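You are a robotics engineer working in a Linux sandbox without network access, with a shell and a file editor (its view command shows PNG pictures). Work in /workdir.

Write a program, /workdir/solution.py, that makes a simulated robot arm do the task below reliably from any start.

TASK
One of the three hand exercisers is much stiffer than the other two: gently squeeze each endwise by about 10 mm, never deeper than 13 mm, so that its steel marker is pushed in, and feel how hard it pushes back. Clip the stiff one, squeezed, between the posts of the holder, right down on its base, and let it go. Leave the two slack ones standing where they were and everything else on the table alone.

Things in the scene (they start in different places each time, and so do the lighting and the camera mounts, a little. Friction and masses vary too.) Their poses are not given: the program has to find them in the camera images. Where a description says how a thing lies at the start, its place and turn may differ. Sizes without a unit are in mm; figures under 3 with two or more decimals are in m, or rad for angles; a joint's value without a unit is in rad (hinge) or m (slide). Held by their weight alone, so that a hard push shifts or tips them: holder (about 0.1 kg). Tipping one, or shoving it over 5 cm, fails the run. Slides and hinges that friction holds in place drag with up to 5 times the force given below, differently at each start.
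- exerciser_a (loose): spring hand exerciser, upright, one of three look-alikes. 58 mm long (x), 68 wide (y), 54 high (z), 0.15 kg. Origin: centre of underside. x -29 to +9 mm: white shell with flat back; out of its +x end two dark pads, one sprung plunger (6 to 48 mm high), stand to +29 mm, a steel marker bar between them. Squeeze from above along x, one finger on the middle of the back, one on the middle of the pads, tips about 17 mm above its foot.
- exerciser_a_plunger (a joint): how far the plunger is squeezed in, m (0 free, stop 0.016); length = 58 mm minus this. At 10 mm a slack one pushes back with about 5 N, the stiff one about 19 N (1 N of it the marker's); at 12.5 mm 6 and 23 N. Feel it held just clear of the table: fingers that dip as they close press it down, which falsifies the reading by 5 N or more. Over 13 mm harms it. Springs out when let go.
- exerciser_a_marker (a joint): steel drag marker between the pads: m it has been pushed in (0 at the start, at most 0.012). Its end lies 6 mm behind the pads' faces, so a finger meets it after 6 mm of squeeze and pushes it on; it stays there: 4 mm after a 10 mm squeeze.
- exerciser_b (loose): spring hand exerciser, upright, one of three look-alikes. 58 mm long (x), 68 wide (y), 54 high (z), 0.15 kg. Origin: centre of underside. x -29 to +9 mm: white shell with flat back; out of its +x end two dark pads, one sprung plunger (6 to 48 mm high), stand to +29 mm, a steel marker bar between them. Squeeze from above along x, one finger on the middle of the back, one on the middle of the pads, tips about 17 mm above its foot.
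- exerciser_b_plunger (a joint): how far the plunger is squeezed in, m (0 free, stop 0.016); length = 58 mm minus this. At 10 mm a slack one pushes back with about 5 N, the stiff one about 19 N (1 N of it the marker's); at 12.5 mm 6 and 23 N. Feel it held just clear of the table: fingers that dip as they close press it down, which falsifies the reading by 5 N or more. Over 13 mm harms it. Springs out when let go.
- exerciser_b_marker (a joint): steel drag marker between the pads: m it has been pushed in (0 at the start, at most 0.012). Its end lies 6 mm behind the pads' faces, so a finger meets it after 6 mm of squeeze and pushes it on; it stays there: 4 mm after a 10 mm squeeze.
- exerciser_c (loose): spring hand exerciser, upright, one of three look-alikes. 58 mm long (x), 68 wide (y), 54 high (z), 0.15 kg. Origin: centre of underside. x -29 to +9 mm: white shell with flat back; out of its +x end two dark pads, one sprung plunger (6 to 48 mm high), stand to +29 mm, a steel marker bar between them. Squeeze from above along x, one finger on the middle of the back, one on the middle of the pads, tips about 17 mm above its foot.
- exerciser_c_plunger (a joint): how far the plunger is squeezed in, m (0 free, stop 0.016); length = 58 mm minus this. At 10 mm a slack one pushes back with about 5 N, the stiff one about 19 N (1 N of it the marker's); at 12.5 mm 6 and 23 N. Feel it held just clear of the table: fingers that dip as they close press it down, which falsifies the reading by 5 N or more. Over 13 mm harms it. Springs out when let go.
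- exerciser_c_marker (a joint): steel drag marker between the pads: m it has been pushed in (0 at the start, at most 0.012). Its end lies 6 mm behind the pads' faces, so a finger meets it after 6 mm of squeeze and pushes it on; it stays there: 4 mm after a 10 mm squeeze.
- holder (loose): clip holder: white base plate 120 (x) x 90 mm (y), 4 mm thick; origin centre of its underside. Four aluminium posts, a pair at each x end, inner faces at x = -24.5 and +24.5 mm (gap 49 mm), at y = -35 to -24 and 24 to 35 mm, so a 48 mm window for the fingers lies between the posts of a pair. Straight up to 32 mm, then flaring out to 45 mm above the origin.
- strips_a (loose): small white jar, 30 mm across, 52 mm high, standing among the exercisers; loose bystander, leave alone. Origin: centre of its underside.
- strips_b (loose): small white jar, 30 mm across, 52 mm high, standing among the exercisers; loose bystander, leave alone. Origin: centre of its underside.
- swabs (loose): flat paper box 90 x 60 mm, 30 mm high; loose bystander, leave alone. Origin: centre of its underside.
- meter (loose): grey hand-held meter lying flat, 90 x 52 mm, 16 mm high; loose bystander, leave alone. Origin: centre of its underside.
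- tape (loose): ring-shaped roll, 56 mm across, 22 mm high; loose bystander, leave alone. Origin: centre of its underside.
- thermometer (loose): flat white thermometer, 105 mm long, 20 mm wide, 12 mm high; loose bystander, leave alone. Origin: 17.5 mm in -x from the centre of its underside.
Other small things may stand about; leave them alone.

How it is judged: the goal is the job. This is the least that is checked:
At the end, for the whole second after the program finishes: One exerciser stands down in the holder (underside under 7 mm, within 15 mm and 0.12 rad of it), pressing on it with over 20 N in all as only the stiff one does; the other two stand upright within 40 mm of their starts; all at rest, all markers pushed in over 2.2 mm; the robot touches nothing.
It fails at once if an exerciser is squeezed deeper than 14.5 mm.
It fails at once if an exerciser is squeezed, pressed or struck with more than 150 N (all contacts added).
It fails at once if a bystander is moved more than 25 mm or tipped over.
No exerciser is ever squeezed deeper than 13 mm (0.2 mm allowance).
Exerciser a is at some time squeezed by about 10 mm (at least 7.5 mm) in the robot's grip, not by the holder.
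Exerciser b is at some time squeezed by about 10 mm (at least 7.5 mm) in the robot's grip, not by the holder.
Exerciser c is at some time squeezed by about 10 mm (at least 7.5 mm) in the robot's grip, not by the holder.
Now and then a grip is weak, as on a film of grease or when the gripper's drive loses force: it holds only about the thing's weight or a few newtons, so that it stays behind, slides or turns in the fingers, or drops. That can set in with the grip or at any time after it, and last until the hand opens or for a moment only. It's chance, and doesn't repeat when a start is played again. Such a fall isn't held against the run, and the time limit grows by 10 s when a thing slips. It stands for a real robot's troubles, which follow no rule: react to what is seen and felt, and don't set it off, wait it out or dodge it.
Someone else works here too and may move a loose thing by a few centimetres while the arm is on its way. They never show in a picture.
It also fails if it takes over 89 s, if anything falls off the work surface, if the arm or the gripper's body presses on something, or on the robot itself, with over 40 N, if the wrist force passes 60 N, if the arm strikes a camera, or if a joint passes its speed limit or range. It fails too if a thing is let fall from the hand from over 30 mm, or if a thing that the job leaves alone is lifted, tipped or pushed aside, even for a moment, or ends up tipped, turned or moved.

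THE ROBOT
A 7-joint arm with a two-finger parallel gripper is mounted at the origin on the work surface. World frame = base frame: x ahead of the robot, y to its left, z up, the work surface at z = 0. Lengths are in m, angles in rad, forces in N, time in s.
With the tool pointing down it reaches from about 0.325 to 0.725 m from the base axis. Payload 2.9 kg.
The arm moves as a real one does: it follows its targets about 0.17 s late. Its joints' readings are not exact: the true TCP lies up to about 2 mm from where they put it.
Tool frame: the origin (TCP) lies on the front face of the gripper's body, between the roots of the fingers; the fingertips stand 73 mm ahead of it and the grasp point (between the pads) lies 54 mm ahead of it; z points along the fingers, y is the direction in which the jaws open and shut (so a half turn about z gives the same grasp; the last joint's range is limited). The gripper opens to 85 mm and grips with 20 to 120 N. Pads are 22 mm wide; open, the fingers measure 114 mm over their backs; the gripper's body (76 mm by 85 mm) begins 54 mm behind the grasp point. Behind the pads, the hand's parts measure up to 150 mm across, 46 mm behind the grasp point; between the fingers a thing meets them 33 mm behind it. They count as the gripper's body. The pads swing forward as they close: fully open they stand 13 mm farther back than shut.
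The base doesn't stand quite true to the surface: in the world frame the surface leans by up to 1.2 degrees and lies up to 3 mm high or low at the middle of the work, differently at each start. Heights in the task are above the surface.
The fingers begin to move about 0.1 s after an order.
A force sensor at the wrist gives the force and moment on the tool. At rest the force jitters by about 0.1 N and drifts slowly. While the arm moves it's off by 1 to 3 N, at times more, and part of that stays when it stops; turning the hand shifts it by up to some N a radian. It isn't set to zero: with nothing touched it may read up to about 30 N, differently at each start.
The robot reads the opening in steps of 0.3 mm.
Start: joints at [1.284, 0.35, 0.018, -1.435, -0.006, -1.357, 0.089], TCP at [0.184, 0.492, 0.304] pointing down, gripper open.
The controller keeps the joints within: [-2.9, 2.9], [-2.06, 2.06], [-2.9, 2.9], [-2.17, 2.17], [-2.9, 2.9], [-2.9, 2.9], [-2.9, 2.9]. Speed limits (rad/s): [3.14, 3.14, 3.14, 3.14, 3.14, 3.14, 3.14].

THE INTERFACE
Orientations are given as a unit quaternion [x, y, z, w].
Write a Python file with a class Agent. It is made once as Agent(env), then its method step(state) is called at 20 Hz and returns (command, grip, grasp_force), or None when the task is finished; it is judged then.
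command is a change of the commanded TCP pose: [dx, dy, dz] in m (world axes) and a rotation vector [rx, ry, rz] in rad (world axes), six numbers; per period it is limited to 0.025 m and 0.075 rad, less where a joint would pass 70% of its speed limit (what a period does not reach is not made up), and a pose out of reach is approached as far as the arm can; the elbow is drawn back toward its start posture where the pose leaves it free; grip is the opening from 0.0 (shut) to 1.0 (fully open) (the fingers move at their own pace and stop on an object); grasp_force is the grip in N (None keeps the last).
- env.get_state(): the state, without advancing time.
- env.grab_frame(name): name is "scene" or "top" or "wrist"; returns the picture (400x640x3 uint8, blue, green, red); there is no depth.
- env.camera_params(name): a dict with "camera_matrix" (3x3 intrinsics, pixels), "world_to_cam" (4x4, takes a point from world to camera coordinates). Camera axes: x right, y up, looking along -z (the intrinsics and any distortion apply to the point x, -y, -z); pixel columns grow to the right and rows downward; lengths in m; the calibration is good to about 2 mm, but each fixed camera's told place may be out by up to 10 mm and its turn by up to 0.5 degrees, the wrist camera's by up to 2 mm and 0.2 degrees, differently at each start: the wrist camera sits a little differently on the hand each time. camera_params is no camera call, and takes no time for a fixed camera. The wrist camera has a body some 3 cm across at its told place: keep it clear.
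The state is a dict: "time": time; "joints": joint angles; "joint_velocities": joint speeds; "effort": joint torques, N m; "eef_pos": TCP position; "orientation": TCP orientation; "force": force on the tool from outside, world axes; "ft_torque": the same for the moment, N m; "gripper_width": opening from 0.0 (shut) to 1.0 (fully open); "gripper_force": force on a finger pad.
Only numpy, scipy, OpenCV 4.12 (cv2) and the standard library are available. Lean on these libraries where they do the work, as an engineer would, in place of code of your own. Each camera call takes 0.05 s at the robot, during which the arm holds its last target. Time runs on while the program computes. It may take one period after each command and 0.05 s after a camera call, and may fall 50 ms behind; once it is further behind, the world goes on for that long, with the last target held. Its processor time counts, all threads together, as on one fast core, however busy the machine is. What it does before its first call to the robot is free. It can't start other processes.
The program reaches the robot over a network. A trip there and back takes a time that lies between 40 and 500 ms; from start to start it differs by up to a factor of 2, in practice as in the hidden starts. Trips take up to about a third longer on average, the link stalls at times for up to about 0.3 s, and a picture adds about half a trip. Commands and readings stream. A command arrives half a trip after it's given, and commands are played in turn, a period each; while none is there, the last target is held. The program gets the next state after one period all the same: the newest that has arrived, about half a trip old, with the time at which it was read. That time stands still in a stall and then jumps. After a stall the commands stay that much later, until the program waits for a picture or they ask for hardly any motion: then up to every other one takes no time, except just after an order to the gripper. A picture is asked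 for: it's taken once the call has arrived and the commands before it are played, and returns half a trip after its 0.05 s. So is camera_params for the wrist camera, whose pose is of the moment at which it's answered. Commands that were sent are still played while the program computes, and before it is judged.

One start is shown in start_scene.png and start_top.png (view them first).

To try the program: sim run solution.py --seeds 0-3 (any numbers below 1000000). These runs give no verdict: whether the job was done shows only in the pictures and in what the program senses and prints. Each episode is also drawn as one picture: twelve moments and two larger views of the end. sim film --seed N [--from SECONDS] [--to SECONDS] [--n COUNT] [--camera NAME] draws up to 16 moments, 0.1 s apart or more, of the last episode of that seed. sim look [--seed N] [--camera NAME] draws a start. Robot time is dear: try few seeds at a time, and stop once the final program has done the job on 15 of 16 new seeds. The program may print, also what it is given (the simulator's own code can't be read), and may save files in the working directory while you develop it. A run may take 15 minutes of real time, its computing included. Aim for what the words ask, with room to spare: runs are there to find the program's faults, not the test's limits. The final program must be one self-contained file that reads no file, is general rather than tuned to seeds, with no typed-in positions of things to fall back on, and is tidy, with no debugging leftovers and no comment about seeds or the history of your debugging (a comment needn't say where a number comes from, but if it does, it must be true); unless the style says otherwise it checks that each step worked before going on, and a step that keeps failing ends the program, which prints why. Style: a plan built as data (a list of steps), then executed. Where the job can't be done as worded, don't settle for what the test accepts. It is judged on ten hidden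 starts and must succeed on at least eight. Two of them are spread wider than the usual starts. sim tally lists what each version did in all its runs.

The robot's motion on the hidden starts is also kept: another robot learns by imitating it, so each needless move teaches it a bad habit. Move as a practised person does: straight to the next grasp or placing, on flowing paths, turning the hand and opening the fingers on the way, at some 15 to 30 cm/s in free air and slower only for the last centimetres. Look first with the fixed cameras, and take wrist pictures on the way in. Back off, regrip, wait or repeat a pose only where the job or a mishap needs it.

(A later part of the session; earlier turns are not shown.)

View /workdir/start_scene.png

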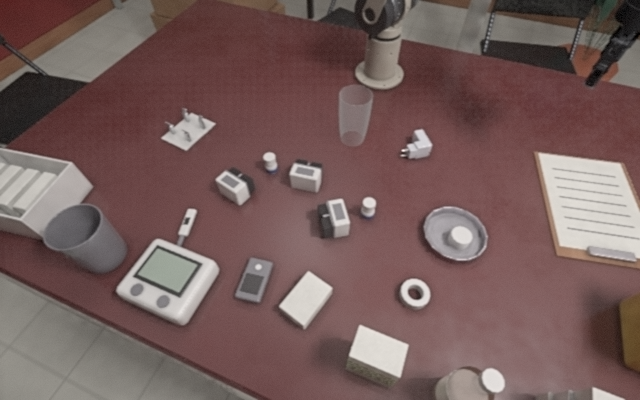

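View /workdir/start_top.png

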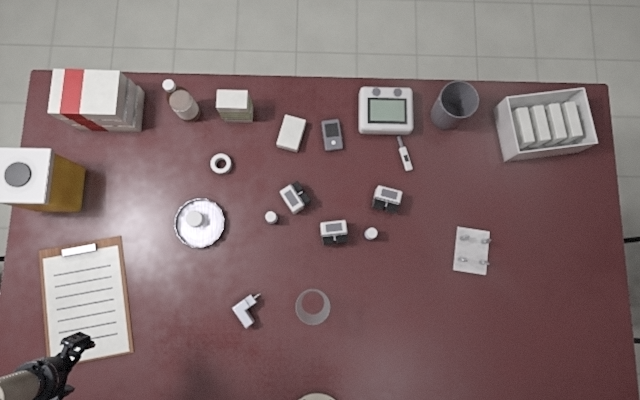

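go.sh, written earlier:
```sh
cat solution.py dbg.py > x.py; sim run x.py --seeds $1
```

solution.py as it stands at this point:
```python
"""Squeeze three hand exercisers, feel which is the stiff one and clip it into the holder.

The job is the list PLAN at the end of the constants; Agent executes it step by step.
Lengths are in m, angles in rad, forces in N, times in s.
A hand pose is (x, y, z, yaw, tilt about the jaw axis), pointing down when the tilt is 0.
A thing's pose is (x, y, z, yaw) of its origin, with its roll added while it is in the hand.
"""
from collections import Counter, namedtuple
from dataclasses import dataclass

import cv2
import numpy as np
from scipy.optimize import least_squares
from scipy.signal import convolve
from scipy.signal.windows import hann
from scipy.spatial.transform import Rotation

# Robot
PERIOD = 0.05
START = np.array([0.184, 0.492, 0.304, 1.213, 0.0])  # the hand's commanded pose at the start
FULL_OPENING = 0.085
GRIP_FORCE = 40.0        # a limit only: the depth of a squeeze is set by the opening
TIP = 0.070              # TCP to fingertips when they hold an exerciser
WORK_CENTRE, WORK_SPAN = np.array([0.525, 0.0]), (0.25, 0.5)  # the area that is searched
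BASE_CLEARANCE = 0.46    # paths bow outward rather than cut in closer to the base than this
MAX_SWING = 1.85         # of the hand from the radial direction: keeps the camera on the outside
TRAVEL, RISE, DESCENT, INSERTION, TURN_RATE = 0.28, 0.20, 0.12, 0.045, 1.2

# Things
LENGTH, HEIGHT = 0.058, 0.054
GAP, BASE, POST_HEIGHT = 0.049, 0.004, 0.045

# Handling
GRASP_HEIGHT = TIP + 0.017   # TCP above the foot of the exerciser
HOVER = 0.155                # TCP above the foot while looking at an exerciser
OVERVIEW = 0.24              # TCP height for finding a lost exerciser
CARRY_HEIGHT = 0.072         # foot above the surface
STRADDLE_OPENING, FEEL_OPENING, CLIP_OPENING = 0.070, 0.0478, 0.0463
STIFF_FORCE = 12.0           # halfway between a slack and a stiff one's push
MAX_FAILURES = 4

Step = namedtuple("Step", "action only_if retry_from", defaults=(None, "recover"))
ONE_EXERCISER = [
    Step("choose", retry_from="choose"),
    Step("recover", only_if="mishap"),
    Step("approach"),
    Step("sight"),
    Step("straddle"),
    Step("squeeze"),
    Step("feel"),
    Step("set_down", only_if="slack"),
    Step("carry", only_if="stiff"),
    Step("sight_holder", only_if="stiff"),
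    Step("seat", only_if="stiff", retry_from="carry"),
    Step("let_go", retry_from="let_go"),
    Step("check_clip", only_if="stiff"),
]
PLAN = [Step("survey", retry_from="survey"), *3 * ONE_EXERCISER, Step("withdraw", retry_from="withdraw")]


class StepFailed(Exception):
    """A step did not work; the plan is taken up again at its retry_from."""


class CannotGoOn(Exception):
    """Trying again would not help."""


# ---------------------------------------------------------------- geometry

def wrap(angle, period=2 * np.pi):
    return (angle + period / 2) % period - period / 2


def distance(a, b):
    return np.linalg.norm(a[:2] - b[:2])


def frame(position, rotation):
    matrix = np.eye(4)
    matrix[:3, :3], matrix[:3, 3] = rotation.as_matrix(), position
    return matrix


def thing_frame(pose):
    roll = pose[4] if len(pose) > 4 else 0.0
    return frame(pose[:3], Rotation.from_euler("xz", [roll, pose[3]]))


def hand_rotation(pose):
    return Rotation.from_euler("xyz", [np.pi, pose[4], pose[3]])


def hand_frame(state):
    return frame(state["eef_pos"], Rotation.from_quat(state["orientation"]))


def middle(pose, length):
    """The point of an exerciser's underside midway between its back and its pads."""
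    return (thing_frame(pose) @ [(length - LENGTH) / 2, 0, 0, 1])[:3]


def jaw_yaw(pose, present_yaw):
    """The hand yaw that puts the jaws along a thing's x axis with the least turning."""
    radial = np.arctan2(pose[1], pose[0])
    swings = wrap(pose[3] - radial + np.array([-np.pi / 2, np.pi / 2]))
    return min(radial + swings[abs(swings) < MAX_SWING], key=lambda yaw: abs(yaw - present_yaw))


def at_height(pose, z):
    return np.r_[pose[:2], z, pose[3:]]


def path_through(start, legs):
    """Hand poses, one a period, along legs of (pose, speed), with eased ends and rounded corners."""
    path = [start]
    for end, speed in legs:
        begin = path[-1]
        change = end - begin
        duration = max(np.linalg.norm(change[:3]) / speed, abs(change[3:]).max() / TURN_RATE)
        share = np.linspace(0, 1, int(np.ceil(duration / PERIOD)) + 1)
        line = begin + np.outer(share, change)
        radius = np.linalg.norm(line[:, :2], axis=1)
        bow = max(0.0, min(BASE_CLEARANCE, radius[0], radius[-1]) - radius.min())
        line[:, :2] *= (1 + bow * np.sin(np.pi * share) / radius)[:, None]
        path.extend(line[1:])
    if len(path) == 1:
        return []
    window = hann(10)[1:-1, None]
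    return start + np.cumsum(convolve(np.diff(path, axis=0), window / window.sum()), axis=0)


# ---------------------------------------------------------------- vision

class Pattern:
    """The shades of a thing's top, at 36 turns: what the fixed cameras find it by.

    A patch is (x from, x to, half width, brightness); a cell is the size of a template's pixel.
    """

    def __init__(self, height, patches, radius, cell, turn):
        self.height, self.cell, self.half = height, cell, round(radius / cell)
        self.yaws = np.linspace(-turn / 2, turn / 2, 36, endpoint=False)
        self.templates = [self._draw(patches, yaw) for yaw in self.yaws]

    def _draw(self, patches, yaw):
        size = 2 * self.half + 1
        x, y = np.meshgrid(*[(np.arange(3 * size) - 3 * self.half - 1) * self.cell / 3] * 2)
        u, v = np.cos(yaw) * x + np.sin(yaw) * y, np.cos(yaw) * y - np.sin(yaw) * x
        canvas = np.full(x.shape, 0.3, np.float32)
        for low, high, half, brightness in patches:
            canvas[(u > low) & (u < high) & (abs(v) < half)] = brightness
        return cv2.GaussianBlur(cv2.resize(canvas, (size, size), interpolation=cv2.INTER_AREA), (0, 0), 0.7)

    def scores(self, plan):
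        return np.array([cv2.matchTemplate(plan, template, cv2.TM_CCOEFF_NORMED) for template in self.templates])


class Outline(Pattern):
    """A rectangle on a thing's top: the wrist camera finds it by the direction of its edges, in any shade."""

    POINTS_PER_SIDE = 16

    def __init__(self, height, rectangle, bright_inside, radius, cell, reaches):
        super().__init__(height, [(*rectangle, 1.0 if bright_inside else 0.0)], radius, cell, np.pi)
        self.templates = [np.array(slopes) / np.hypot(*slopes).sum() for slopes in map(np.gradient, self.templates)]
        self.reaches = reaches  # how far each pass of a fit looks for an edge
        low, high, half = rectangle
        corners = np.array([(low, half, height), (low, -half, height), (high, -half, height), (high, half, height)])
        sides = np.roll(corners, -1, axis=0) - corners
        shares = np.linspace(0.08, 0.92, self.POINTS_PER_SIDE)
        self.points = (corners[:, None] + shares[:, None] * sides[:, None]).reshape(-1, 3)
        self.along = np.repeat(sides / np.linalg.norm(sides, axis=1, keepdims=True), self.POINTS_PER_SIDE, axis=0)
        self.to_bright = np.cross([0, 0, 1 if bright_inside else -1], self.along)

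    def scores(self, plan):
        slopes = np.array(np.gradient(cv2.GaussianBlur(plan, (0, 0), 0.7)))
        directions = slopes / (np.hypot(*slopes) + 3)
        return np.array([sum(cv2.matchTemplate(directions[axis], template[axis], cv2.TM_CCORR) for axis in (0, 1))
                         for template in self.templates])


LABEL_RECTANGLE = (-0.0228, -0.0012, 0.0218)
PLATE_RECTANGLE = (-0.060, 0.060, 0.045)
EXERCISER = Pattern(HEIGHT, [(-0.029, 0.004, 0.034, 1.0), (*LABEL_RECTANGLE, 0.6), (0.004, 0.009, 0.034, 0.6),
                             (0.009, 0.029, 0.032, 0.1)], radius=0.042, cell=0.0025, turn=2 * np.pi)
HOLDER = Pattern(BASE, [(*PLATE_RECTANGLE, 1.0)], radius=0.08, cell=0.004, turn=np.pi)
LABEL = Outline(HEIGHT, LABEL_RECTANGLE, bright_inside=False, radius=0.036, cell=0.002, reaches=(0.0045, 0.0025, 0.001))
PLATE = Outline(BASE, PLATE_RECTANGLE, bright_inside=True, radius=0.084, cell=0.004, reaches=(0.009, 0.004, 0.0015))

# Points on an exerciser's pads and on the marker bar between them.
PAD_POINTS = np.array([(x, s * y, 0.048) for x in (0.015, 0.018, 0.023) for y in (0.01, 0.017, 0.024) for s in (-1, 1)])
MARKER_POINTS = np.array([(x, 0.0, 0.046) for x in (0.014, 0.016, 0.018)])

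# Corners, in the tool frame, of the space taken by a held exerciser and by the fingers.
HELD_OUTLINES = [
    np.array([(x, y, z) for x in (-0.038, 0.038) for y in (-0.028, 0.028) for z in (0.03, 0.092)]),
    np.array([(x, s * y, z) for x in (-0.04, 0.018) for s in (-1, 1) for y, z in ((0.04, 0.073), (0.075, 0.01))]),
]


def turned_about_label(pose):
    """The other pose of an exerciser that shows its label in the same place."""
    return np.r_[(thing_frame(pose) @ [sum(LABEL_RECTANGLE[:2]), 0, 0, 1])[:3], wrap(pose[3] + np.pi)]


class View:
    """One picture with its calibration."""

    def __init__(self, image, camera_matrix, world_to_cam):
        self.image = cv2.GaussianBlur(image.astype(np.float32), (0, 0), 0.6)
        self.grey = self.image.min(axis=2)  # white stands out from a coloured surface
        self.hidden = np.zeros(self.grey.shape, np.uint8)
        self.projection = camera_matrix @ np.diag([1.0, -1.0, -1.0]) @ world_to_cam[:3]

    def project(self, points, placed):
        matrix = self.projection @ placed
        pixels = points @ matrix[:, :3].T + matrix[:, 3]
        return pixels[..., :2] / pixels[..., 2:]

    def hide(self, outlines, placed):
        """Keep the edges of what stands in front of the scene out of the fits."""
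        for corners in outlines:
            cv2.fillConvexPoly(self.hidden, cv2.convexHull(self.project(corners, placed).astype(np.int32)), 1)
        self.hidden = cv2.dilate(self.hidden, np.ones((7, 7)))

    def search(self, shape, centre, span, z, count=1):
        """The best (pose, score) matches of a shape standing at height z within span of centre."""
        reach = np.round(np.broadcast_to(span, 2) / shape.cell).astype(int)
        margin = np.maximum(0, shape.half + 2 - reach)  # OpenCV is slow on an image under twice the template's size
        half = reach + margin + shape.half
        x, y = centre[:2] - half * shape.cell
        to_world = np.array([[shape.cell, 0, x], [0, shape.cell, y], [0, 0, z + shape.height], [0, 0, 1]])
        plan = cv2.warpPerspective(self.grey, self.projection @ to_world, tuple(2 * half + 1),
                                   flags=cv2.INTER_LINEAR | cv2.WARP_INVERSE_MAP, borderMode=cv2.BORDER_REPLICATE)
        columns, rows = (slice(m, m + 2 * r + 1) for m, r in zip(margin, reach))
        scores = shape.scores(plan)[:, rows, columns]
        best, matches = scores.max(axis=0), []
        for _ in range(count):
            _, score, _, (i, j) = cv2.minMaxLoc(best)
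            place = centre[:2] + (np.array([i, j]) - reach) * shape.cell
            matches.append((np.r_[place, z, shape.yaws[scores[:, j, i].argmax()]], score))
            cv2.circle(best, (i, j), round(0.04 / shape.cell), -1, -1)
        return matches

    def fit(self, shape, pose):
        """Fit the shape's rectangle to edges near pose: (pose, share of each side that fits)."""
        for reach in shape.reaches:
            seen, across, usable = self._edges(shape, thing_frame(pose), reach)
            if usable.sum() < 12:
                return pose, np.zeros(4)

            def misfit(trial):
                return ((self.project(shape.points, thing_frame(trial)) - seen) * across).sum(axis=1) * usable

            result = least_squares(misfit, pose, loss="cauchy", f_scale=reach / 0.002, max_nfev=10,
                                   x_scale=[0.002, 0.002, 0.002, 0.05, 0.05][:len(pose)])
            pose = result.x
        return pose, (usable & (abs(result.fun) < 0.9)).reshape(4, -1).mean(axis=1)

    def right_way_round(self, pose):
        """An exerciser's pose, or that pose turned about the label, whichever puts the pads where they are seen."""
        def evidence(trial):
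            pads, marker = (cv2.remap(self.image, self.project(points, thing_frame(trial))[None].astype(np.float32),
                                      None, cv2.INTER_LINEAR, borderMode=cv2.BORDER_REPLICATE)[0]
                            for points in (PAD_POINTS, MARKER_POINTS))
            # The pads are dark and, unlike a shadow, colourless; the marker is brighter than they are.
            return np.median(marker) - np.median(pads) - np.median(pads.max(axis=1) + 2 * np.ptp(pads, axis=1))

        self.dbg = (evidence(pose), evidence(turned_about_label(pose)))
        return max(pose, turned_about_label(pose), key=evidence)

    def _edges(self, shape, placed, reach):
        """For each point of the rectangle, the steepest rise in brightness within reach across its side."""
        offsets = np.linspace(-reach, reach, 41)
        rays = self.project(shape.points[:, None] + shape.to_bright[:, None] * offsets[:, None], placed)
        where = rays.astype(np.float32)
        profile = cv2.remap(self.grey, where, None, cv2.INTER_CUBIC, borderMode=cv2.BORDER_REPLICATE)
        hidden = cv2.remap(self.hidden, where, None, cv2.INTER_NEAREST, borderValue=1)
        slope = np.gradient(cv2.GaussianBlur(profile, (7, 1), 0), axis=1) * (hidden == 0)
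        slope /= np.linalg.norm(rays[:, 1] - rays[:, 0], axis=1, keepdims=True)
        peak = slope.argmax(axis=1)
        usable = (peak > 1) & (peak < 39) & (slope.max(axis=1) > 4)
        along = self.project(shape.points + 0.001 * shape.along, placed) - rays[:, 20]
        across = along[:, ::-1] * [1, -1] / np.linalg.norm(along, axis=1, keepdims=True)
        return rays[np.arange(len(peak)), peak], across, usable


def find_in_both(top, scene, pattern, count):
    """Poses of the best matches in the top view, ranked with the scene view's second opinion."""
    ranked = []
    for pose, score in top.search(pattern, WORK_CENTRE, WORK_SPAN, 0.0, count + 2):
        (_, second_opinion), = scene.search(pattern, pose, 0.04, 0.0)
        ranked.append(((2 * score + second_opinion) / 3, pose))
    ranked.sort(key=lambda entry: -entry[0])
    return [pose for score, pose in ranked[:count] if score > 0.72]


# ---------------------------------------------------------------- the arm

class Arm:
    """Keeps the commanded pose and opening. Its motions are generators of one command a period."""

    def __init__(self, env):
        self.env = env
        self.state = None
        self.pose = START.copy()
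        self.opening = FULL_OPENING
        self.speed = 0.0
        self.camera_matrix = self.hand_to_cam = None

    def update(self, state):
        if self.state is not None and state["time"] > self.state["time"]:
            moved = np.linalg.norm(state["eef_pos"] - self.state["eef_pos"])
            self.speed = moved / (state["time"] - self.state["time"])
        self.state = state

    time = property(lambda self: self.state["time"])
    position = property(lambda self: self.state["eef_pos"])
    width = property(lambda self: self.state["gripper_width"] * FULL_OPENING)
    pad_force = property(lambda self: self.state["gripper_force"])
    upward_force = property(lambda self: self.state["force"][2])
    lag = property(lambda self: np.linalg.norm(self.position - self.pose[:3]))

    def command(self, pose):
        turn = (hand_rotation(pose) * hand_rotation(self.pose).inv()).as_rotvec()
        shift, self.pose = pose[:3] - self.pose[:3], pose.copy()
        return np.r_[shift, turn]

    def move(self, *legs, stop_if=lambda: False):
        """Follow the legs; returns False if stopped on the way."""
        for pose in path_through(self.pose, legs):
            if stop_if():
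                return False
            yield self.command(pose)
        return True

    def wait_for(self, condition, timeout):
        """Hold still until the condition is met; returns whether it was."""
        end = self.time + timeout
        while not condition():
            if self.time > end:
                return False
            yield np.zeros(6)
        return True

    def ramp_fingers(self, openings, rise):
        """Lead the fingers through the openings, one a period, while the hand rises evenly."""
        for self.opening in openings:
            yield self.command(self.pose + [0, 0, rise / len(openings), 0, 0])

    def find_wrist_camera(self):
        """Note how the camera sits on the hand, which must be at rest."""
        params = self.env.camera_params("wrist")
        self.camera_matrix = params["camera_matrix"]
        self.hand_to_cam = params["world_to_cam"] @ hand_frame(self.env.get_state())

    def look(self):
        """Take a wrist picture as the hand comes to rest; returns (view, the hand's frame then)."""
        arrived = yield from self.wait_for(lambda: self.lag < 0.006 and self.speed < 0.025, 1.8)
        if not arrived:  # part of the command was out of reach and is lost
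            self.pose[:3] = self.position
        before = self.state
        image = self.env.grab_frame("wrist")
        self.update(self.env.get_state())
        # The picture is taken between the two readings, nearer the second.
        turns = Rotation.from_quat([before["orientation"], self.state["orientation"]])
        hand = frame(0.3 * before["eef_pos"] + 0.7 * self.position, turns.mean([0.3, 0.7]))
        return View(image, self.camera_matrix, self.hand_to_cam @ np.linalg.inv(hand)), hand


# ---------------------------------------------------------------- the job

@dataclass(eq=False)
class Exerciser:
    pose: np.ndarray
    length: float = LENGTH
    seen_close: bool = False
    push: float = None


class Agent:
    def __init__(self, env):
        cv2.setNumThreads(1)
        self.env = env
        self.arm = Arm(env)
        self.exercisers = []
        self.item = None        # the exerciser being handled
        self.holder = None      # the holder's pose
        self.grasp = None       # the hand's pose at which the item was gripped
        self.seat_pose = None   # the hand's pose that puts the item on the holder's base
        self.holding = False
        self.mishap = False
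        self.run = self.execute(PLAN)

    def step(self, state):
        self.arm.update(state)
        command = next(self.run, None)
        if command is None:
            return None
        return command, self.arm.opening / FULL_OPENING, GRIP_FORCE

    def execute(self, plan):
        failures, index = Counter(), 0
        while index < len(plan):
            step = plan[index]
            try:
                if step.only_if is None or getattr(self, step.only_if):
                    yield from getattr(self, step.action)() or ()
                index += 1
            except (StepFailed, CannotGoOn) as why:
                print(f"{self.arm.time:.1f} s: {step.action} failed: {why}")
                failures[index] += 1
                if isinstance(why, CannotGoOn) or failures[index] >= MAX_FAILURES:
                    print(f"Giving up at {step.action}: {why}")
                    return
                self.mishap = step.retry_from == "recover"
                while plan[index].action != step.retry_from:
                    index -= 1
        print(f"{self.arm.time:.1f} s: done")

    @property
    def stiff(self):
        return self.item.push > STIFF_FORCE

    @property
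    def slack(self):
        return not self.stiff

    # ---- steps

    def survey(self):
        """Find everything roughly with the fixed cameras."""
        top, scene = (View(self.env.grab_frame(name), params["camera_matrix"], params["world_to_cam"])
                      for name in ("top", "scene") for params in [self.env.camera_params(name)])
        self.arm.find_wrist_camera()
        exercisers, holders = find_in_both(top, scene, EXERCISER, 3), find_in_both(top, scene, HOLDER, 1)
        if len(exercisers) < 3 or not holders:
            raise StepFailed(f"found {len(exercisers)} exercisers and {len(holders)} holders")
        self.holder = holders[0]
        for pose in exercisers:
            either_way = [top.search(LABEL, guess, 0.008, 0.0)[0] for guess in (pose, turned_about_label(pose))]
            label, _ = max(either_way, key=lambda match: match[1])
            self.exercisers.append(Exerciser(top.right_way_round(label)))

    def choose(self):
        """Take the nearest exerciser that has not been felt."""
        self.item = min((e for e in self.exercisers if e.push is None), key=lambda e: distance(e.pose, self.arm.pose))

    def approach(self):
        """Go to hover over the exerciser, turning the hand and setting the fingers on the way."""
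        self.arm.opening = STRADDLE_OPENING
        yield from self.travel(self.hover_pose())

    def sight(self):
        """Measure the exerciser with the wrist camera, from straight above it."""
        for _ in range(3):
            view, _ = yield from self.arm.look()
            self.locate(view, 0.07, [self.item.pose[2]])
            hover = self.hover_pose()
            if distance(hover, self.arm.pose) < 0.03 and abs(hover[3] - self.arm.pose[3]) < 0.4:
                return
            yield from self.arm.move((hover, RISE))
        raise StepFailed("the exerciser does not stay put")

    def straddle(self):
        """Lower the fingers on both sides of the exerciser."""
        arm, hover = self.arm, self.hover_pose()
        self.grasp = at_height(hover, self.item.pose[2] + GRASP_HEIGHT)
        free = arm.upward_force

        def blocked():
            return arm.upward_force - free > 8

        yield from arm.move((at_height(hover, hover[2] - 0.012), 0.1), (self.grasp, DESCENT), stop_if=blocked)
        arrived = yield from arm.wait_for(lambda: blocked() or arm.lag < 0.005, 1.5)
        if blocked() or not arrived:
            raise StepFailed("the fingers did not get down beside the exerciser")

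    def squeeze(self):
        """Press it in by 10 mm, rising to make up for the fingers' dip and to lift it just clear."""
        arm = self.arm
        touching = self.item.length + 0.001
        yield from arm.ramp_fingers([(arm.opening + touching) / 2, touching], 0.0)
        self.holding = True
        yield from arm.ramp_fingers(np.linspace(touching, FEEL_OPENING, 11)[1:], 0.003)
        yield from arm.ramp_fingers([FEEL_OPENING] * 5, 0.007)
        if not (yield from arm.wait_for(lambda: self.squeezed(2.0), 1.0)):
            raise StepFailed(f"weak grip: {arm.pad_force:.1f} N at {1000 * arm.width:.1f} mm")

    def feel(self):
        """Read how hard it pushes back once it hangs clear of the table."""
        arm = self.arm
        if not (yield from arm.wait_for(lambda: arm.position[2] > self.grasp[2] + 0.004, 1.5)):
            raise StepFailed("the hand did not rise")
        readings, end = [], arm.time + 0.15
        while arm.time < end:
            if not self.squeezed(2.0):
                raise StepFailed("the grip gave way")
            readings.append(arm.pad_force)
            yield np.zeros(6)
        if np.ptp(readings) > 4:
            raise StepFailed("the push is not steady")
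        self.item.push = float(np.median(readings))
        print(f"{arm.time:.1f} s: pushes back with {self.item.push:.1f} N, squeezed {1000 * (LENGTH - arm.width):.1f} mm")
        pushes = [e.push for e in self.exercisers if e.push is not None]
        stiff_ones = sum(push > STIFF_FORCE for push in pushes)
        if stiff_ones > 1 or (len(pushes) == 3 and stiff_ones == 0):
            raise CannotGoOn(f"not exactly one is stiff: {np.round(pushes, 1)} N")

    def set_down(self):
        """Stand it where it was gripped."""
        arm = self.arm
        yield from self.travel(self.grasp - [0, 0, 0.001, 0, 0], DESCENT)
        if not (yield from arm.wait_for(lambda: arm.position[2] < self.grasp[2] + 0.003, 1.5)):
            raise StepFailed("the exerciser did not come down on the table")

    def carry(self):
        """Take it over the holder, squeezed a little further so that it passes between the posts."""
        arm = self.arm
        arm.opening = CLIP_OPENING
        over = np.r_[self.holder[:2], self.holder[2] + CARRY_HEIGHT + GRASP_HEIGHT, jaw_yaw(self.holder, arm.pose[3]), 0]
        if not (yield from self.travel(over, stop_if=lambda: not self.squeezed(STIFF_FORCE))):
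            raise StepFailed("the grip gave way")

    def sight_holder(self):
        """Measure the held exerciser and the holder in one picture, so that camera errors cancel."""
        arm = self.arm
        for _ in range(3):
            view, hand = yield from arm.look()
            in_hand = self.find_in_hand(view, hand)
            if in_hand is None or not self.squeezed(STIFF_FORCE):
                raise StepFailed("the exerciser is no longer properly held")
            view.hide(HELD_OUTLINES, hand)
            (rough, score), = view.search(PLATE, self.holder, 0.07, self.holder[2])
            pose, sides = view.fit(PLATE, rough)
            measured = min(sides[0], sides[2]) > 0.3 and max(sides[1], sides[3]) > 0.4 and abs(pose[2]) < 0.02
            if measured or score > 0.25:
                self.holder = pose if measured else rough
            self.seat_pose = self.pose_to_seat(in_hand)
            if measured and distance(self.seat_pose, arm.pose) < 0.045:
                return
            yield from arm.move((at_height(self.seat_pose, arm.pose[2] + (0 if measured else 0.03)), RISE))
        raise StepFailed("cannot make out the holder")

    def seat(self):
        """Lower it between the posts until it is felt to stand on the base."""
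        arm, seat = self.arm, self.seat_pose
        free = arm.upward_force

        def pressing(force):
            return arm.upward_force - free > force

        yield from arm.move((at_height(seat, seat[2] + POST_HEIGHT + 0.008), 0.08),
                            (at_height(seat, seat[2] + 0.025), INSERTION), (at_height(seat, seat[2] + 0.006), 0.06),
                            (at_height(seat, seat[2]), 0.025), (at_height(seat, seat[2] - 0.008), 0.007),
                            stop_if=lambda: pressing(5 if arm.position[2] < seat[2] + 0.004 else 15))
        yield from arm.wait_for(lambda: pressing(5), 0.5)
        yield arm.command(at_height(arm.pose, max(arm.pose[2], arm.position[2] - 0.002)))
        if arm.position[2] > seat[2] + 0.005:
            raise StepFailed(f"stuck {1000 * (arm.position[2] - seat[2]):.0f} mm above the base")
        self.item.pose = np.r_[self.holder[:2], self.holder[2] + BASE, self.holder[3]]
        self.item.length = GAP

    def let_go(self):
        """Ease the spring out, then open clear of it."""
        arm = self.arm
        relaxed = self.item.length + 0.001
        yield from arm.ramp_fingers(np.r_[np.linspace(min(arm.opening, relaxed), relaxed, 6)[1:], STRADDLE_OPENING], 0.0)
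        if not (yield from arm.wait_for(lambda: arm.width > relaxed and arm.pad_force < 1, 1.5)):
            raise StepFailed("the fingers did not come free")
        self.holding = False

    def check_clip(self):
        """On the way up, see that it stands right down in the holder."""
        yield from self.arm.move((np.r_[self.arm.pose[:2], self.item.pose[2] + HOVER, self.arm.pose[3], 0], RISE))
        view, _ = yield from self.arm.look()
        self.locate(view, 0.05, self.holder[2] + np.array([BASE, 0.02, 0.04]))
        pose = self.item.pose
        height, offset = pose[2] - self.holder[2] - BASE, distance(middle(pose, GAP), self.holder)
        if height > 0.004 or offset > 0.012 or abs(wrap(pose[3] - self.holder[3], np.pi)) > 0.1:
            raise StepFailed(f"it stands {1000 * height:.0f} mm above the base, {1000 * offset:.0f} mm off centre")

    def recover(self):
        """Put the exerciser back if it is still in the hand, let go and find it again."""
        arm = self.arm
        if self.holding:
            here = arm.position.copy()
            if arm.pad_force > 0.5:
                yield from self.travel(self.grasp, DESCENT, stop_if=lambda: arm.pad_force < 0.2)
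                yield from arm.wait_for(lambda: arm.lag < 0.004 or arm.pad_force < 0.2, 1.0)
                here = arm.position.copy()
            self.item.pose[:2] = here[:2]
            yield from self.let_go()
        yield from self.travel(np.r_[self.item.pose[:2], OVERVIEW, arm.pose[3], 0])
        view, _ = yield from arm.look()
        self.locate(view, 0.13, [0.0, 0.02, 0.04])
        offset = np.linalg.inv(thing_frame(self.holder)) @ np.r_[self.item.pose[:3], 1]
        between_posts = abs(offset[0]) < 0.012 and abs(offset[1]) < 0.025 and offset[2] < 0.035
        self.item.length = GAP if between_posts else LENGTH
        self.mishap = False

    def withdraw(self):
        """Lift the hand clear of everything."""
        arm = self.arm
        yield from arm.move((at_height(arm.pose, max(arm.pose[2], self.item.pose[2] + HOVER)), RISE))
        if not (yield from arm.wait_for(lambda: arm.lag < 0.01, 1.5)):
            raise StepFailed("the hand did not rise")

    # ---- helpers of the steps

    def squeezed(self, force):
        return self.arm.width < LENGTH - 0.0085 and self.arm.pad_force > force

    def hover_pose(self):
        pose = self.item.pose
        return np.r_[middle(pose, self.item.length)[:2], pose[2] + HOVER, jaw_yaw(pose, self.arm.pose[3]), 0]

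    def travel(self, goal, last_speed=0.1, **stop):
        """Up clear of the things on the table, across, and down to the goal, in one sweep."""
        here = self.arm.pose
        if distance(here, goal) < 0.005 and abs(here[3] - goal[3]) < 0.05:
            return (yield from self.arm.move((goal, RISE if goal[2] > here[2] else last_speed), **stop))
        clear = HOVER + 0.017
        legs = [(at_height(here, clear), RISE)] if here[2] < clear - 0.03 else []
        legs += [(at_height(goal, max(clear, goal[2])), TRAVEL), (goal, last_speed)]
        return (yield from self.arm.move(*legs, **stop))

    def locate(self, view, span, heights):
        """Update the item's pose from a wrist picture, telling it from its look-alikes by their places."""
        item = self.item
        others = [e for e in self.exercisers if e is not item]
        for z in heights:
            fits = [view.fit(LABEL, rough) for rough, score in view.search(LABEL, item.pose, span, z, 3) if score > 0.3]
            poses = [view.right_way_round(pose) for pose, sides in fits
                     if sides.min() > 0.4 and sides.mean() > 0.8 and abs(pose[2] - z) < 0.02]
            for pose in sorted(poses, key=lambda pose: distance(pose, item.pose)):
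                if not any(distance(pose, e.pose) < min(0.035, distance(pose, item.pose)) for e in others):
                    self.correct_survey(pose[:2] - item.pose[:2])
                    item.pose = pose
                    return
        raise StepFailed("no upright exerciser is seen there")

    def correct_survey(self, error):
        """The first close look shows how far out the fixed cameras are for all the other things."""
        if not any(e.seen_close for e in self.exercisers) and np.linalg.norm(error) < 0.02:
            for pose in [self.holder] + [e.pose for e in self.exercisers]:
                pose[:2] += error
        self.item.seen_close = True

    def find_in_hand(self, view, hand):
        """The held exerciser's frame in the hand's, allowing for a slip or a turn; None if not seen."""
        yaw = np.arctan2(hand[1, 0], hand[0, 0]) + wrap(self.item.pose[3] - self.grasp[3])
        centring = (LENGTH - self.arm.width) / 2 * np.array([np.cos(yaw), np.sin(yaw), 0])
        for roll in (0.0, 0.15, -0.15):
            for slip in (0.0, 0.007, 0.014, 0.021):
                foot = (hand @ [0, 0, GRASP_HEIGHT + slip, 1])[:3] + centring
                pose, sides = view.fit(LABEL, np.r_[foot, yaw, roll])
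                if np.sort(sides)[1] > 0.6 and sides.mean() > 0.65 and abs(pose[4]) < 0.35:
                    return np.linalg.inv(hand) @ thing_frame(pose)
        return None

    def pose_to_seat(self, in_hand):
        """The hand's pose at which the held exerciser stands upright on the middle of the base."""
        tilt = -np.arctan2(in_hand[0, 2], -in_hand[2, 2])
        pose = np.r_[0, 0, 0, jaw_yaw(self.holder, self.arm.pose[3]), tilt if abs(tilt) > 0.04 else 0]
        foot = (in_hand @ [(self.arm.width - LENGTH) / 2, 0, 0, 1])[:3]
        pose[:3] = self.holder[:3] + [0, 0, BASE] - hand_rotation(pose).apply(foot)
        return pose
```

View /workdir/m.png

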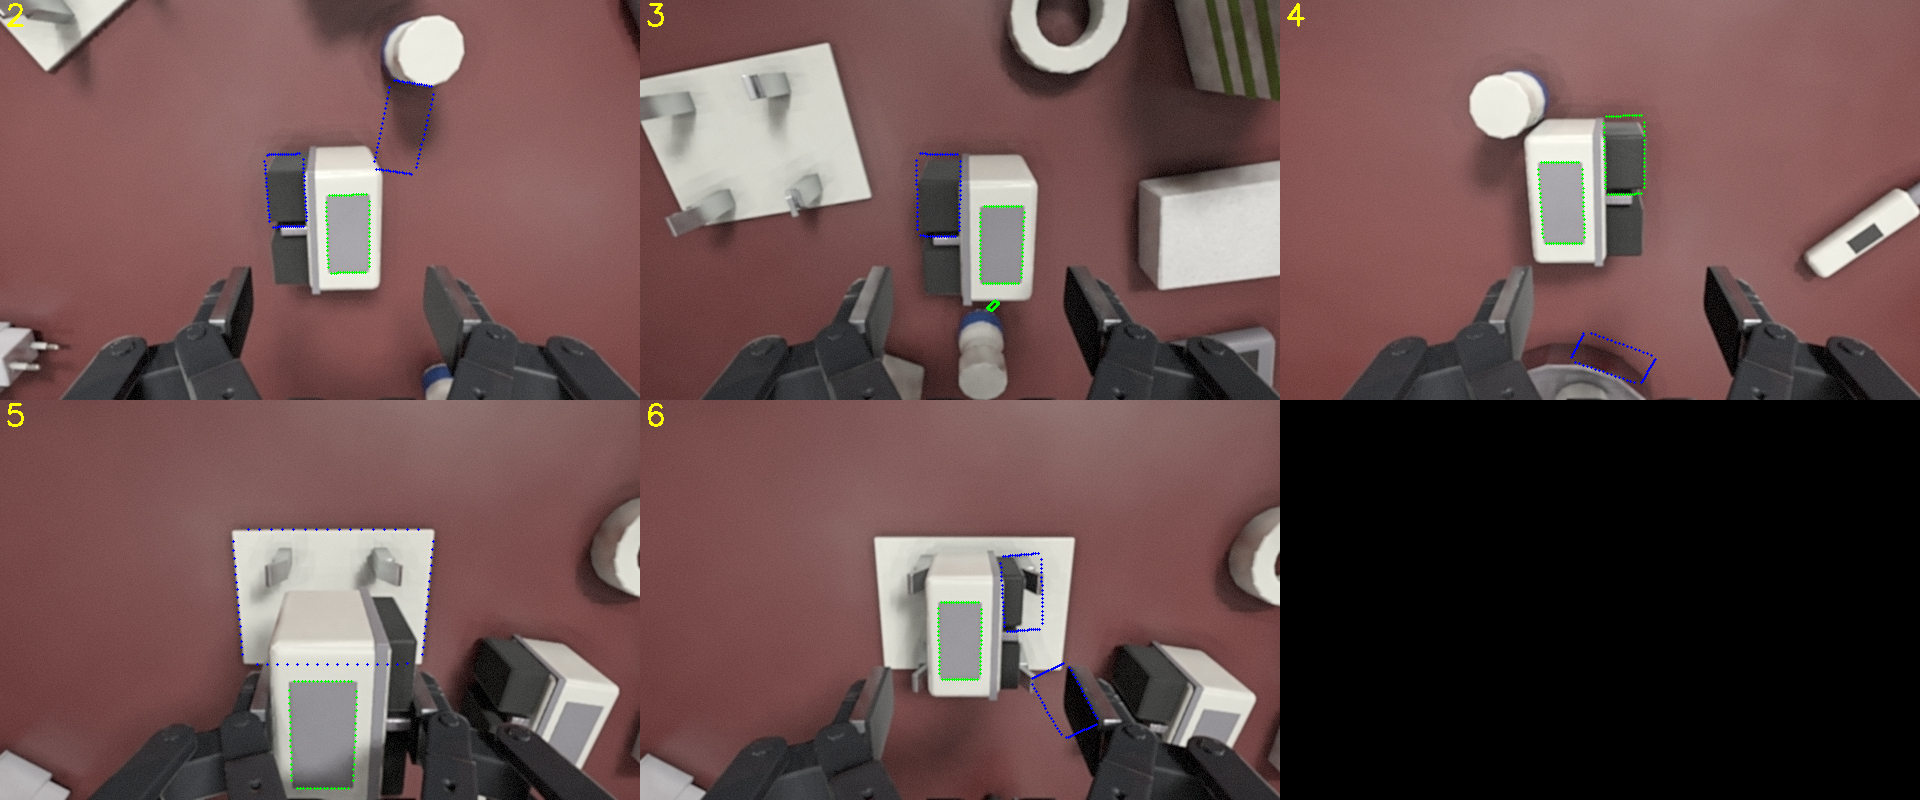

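```bash
cd /workdir; python3 - <<'E'
s=open('solution.py').read()
def rep(a,b):
    global s
    assert s.count(a)==1,a
    s=s.replace(a,b)
def between(a,b,new):
    global s
    i=s.index(a);j=s.index(b,i); s=s[:i]+new+s[j:]
rep('defaults=(None, "recover")','defaults=(None, "put_back")')
rep('''    Step("recover", only_if="mishap"),
''','''    Step("put_back", only_if="holding"),
    Step("find_again", only_if="lost"),
''')
rep("        self.mishap = False\n        self.run","        self.lost = False       # the item is not where it was thought to be\n        self.run")
rep('''                self.mishap = step.retry_from == "recover"\n''','')
rep("CARRY_HEIGHT = 0.072 ","CARRY_HEIGHT = 0.078 ")
rep("FEEL_OPENING, CLIP_OPENING = 0.070, 0.0478, 0.0463","LOOSE_OPENING, FEEL_OPENING, CLIP_OPENING = 0.070, 0.054, 0.0478, 0.0463")
rep("LABEL_RECTANGLE = (-0.0228, -0.0012, 0.0218)\nPLATE_RECTANGLE = (-0.060, 0.060, 0.045)",
    "# As they appear: white spreads a little in the pictures.\nLABEL_RECTANGLE = (-0.0227, -0.0013, 0.0216)\nPLATE_RECTANGLE = (-0.0603, 0.0603, 0.0452)")
between("    def right_way_round","    def _edges",'''    def right_way_round(self, pose):
        """Of the two poses a label allows, the one that puts the pads where they are seen, and by what margin."""
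        def evidence(trial):
            pads, marker = (cv2.remap(self.image, self.project(points, thing_frame(trial))[None].astype(np.float32),
                                      None, cv2.INTER_LINEAR, borderMode=cv2.BORDER_REPLICATE)[0]
                            for points in (PAD_POINTS, MARKER_POINTS))
            # The pads are dark and, unlike a shadow, colourless; the marker is brighter than they are.
            return np.median(marker) - np.median(pads) - np.median(pads.max(axis=1) + 2 * np.ptp(pads, axis=1))

        turned = turned_about_label(pose)
        margin = evidence(pose) - evidence(turned)
        return (pose if margin > 0 else turned), abs(margin)

    def exercisers(self, centre, span, z, count):
        """Poses of the upright exercisers seen close up within span of centre, at about height z."""
        poses = []
        for rough, _ in self.search(LABEL, centre, span, z, count):
            pose, sides = self.fit(LABEL, rough)
            if sides.min() > 0.4 and sides.mean() > 0.8 and abs(pose[2] - z) < 0.02:
                pose, margin = self.right_way_round(pose)
                if margin > 60 and all(distance(pose, better) > 0.05 for better in poses):
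                    poses.append(pose)
        return poses

''')
rep("Exerciser(top.right_way_round(label))","Exerciser(top.right_way_round(label)[0])")
between("    def squeeze(self)","    def feel",'''    def squeeze(self):
        """Press it in by 10 mm, rising to make up for the fingers' dip and to lift it just clear."""
        arm = self.arm
        touching = self.item.length + 0.001
        pressed = CLIP_OPENING if self.item.length == GAP else FEEL_OPENING
        self.holding = True
        # The arm is slow to reverse, so most of the rise is ordered while the fingers are still closing in.
        yield from arm.ramp_fingers(np.linspace(arm.opening, touching, 4)[1:], 0.005)
        yield from arm.ramp_fingers(np.linspace(touching, pressed, 13)[1:], 0.005)
        if not (yield from arm.wait_for(lambda: self.squeezed(2.0), 1.0)):
            raise StepFailed(f"weak grip: {arm.pad_force:.1f} N at {1000 * arm.width:.1f} mm")

''')
rep("arm.position[2] > self.grasp[2] + 0.004, 1.5","arm.position[2] > self.grasp[2] + 0.005, 1.5")
rep("yield from self.travel(self.grasp - [0, 0, 0.001, 0, 0], DESCENT)\n        if not (yield from arm.wait_for(lambda: arm.position[2] < self.grasp[2] + 0.003, 1.5)):",
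    "yield from arm.move((self.grasp, DESCENT))\n        if not (yield from arm.wait_for(lambda: arm.position[2] < self.grasp[2] + 0.005, 1.5)):")
rep('''        if not (yield from self.travel(over, stop_if=lambda: not self.squeezed(STIFF_FORCE))):
            raise StepFailed("the grip gave way")
''','''        while not (yield from self.travel(over, stop_if=lambda: not self.squeezed(STIFF_FORCE))):
            yield from arm.wait_for(lambda: arm.lag < 0.01 or arm.pad_force < 0.2, 1.0)
            if not self.squeezed(STIFF_FORCE):
                raise StepFailed("the grip gave way")
''')
rep("min(sides[0], sides[2]) > 0.3","min(sides[0], sides[2]) > 0.2")
between("        def pressing(force)","    def let_go",'''        def height():
            return arm.position[2] - seat[2]

        def ended():
            return arm.upward_force - free > (5 if height() < 0.004 else 15) or not self.squeezed(STIFF_FORCE)

        legs = [(POST_HEIGHT + 0.008, 0.08), (0.025, INSERTION), (0.006, 0.06), (0.0, 0.025), (-0.008, 0.007)]
        yield from arm.move(*[(at_height(seat, seat[2] + above), speed) for above, speed in legs], stop_if=ended)
        yield from arm.wait_for(ended, 0.5)
        yield arm.command(at_height(arm.pose, max(arm.pose[2], arm.position[2] - 0.002)))
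        # If the grip gives way between the posts, they have it: check_clip then sees how far down it got.
        if height() > (0.005 if self.squeezed(STIFF_FORCE) else POST_HEIGHT):
            raise StepFailed(f"stopped {1000 * height():.0f} mm above the base")
        self.item.pose = np.r_[self.holder[:2], self.holder[2] + BASE + max(0.0, height()), self.holder[3]]
        self.item.length = GAP

''')
rep("height > 0.004 or offset","height > 0.0035 or offset")
between("    def recover","    def withdraw",'''    def put_back(self):
        """After a mishap: stand it where it was gripped or, if it has left the fingers, note where."""
        arm = self.arm

        def empty():
            return arm.pad_force < 0.2

        if not empty() and arm.pose[2] > self.grasp[2] + 0.04:
            yield from self.travel(at_height(self.grasp, self.grasp[2] + 0.035), DESCENT, stop_if=empty)
        if not empty():
            arm.opening = LOOSE_OPENING  # if it has slid down, the table can push it back up
            yield from arm.move((self.grasp, 0.06), stop_if=empty)
            yield from arm.wait_for(lambda: arm.position[2] < self.grasp[2] + 0.005 or empty(), 1.0)
        if distance(arm.position, self.grasp) > 0.02:
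            self.item.pose = np.r_[arm.position[:2], 0.0, self.item.pose[3]]
            self.lost = True
        yield from self.let_go()

    def find_again(self):
        """Look for it from higher up."""
        arm = self.arm
        yield from self.travel(np.r_[self.item.pose[:2], max(OVERVIEW, arm.pose[2] + 0.03), arm.pose[3], 0])
        view, _ = yield from arm.look()
        self.locate(view, 0.14, [0.0, 0.02, 0.04], candidates=8)

''')
between("    def locate","    def correct_survey",'''    def locate(self, view, span, heights, candidates=3):
        """Update the item's pose from a wrist picture, telling it from its look-alikes by their places."""
        item = self.item
        others = [e for e in self.exercisers if e is not item]
        for z in heights:
            poses = [pose for pose in view.exercisers(item.pose, span, z, candidates)
                     if all(distance(pose, e.pose) > min(0.045, distance(pose, item.pose)) for e in others)]
            if poses:
                break
        self.lost = not poses
        if self.lost:
            raise StepFailed("no upright exerciser is seen there")
        pose = min(poses, key=lambda pose: distance(pose, item.pose))
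        self.correct_survey(pose[:2] - item.pose[:2])
        between_posts = distance(middle(pose, GAP), self.holder) < 0.015 and pose[2] - self.holder[2] < 0.03
        item.pose, item.length = pose, GAP if between_posts else LENGTH

''')
rep("clear = HOVER + 0.017","clear = HOVER + 0.02")
rep("def travel(self, goal, last_speed=0.1, **stop):","def travel(self, goal, last_speed=0.1, stop_if=lambda: False):")
rep("last_speed), **stop))","last_speed), stop_if=stop_if))")
rep("*legs, **stop))","*legs, stop_if=stop_if))")
open('solution.py','w').write(s)
E
cat >> dbg.py <<'E'
_B=Agent
class Agent(_B):
    def feel(s):
        L=[l for l in _LOG['log'][-30:] if l[0] in('squeeze',)]
        print('  press %.1f'%(max(l[1]['force'][2] for l in L)-L[0][1]['force'][2]), 'dz at contact', [round(1000*(l[1]['eef_pos'][2]-s.grasp[2]),1) for l in L if l[1]['gripper_force']>1][:1])
        yield from super().feel()
E
sh go.sh 6-11
```

```text
seed 6: ran (27.19 s, 0.21 s of it while the program computed)
  peaks (forces smoothed over 0.04 s; joint_speed as a share of its limit): {'wrist_N': 15.79, 'joint_speed': 0.31}
  printed:
      press 0.2 dz at contact [np.float64(0.2)]
    6.1 s: pushes back with 20.3 N, squeezed 9.9 mm
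    inhand [-2.   0.5 89.9] side -1.0 tilt 0.026 corr [ -1.1   2.2 -64.4  -0.1] sides [0.8 0.  0.5 1. ]
    seat dz 0.8 w 46.7 F 22.3
    clip [-0.7  0.3  3.3] -0.005
      press 0.8 dz at contact [np.float64(0.8)]
    17.7 s: pushes back with 7.7 N, squeezed 10.2 mm
      press 0.7 dz at contact [np.float64(1.7)]
    23.8 s: pushes back with 7.8 N, squeezed 10.2 mm
    25.8 s: done
    data/run_924521093.pkl
seed 7: ran (28.21 s, 0.31 s of it while the program computed)
  peaks (forces smoothed over 0.04 s; joint_speed as a share of its limit): {'wrist_N': 14.47, 'joint_speed': 0.29}
  printed:
      press 3.8 dz at contact [np.float64(0.2)]
    5.8 s: pushes back with 18.9 N, squeezed 9.9 mm
    inhand [ 2.2 -0.6 86.8] side -1.0 tilt -0.02 corr [  3.5   1.7 -78.9 -11.2] sides [0.4 1.  0.8 0. ]
    seat dz 0.9 w 46.7 F 21.3
    clip [-0.1 -1.5  3.9] 0.012
      press 1.9 dz at contact [np.float64(0.6)]
    18.4 s: pushes back with 6.1 N, squeezed 10.2 mm
      press 0.3 dz at contact [np.float64(1.2)]
    24.8 s: pushes back with 4.9 N, squeezed 10.2 mm
    26.8 s: done
    data/run_927213548.pkl
seed 8: ran (24.21 s, 0.18 s of it while the program computed)
  peaks (forces smoothed over 0.04 s; joint_speed as a share of its limit): {'wrist_N': 13.4, 'joint_speed': 0.39}; upsets: ['exerciser_a was moved 16 mm at 13.3 s']
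  printed:
      press 0.5 dz at contact [np.float64(0.4)]
    5.3 s: pushes back with 5.8 N, squeezed 10.2 mm
      press 0.1 dz at contact [np.float64(1.4)]
    10.8 s: pushes back with 7.8 N, squeezed 10.2 mm
      press 0.5 dz at contact [np.float64(0.7)]
    16.6 s: pushes back with 20.0 N, squeezed 9.9 mm
    inhand [-1.5 -1.  90.5] side 1.0 tilt 0.008 corr [  3.8  -2.8 -69.2  39.9] sides [0.5 1.  0.8 0. ]
    seat dz 1.0 w 46.7 F 21.9
    clip [ 0.8 -1.   5.6] -0.0
    22.8 s: done
    data/run_913477990.pkl
seed 9: ran (26.53 s, 0.28 s of it while the program computed)
  peaks (forces smoothed over 0.04 s; joint_speed as a share of its limit): {'wrist_N': 31.19, 'joint_speed': 0.23}; upsets: ['exerciser_a was moved 22 mm at 2.7 s']
  printed:
      press 0.6 dz at contact [np.float64(0.4)]
    6.2 s: pushes back with 18.4 N, squeezed 9.9 mm
    inhand [-1.4  0.7 89.8] side -1.0 tilt 0.023 corr [ -5.7  -5.7 -68.2  32.1] sides [0.8 0.9 0.6 0. ]
    seat dz 2.4 w 46.7 F 21.2
    clip [ 1.2 -1.3  7.4] 0.002
      press 2.4 dz at contact [np.float64(0.6)]
    17.2 s: pushes back with 6.9 N, squeezed 10.2 mm
      press 0.4 dz at contact [np.float64(0.6)]
    23.1 s: pushes back with 5.3 N, squeezed 10.2 mm
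    25.1 s: done
    data/run_919309770.pkl
seed 10: ran (38.07 s, 0.82 s of it while the program computed)
  peaks (forces smoothed over 0.04 s; joint_speed as a share of its limit): {'wrist_N': 15.92, 'joint_speed': 0.28}
  printed:
      press 0.4 dz at contact [np.float64(1.1)]
    5.6 s: pushes back with 6.4 N, squeezed 10.2 mm
      press 0.6 dz at contact [np.float64(0.2)]
    11.7 s: pushes back with 7.2 N, squeezed 10.2 mm
    15.6 s: sight failed: no upright exerciser is seen there
    18.2 s: sight failed: no upright exerciser is seen there
    19.6 s: find_again failed: no upright exerciser is seen there
    22.7 s: sight failed: no upright exerciser is seen there
    24.0 s: find_again failed: no upright exerciser is seen there
      press 0.1 dz at contact [np.float64(0.9)]
    29.2 s: pushes back with 19.9 N, squeezed 9.9 mm
    inhand [-0.2 -1.9 90.8] side 1.0 tilt 0.013 corr [  0.7  -0.1 -65.2  16.5] sides [0.8 0.  0.5 1. ]
    seat dz -0.4 w 46.7 F 22.0
    clip [-0.8 -0.1  1.9] 0.008
    36.6 s: done
    data/run_997552870.pkl
seed 11: ran (26.27 s, 0.38 s of it while the program computed)
  peaks (forces smoothed over 0.04 s; joint_speed as a share of its limit): {'wrist_N': 11.91, 'joint_speed': 0.42}
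  printed:
      press 1.1 dz at contact [np.float64(1.0)]
    5.3 s: pushes back with 18.9 N, squeezed 9.9 mm
    inhand [-1.4  0.1 89.4] side -1.0 tilt 0.01 corr [  1.4   4.  -75.6   8.3] sides [0.8 0.  0.6 1. ]
    seat dz 0.5 w 46.7 F 20.8
    clip [0.1 0.6 4.5] -0.003
      press 0.5 dz at contact [np.float64(1.9)]
    14.9 s: pushes back with 5.8 N, squeezed 10.2 mm
    18.0 s: sight failed: no upright exerciser is seen there
      press 0.6 dz at contact [np.float64(0.8)]
    23.0 s: pushes back with 6.3 N, squeezed 10.2 mm
    24.9 s: done
    data/run_980570395.pkl
seed 6 drawn, picture: /workdir/pics/film_37_6.png
seed 7 drawn, picture: /workdir/pics/film_37_7.png
seed 8 drawn, picture: /workdir/pics/film_37_8.png
seed 9 drawn, picture: /workdir/pics/film_37_9.png
seed 10 drawn, picture: /workdir/pics/film_37_10.png
seed 11 drawn, picture: /workdir/pics/film_37_11.png
6 run
```

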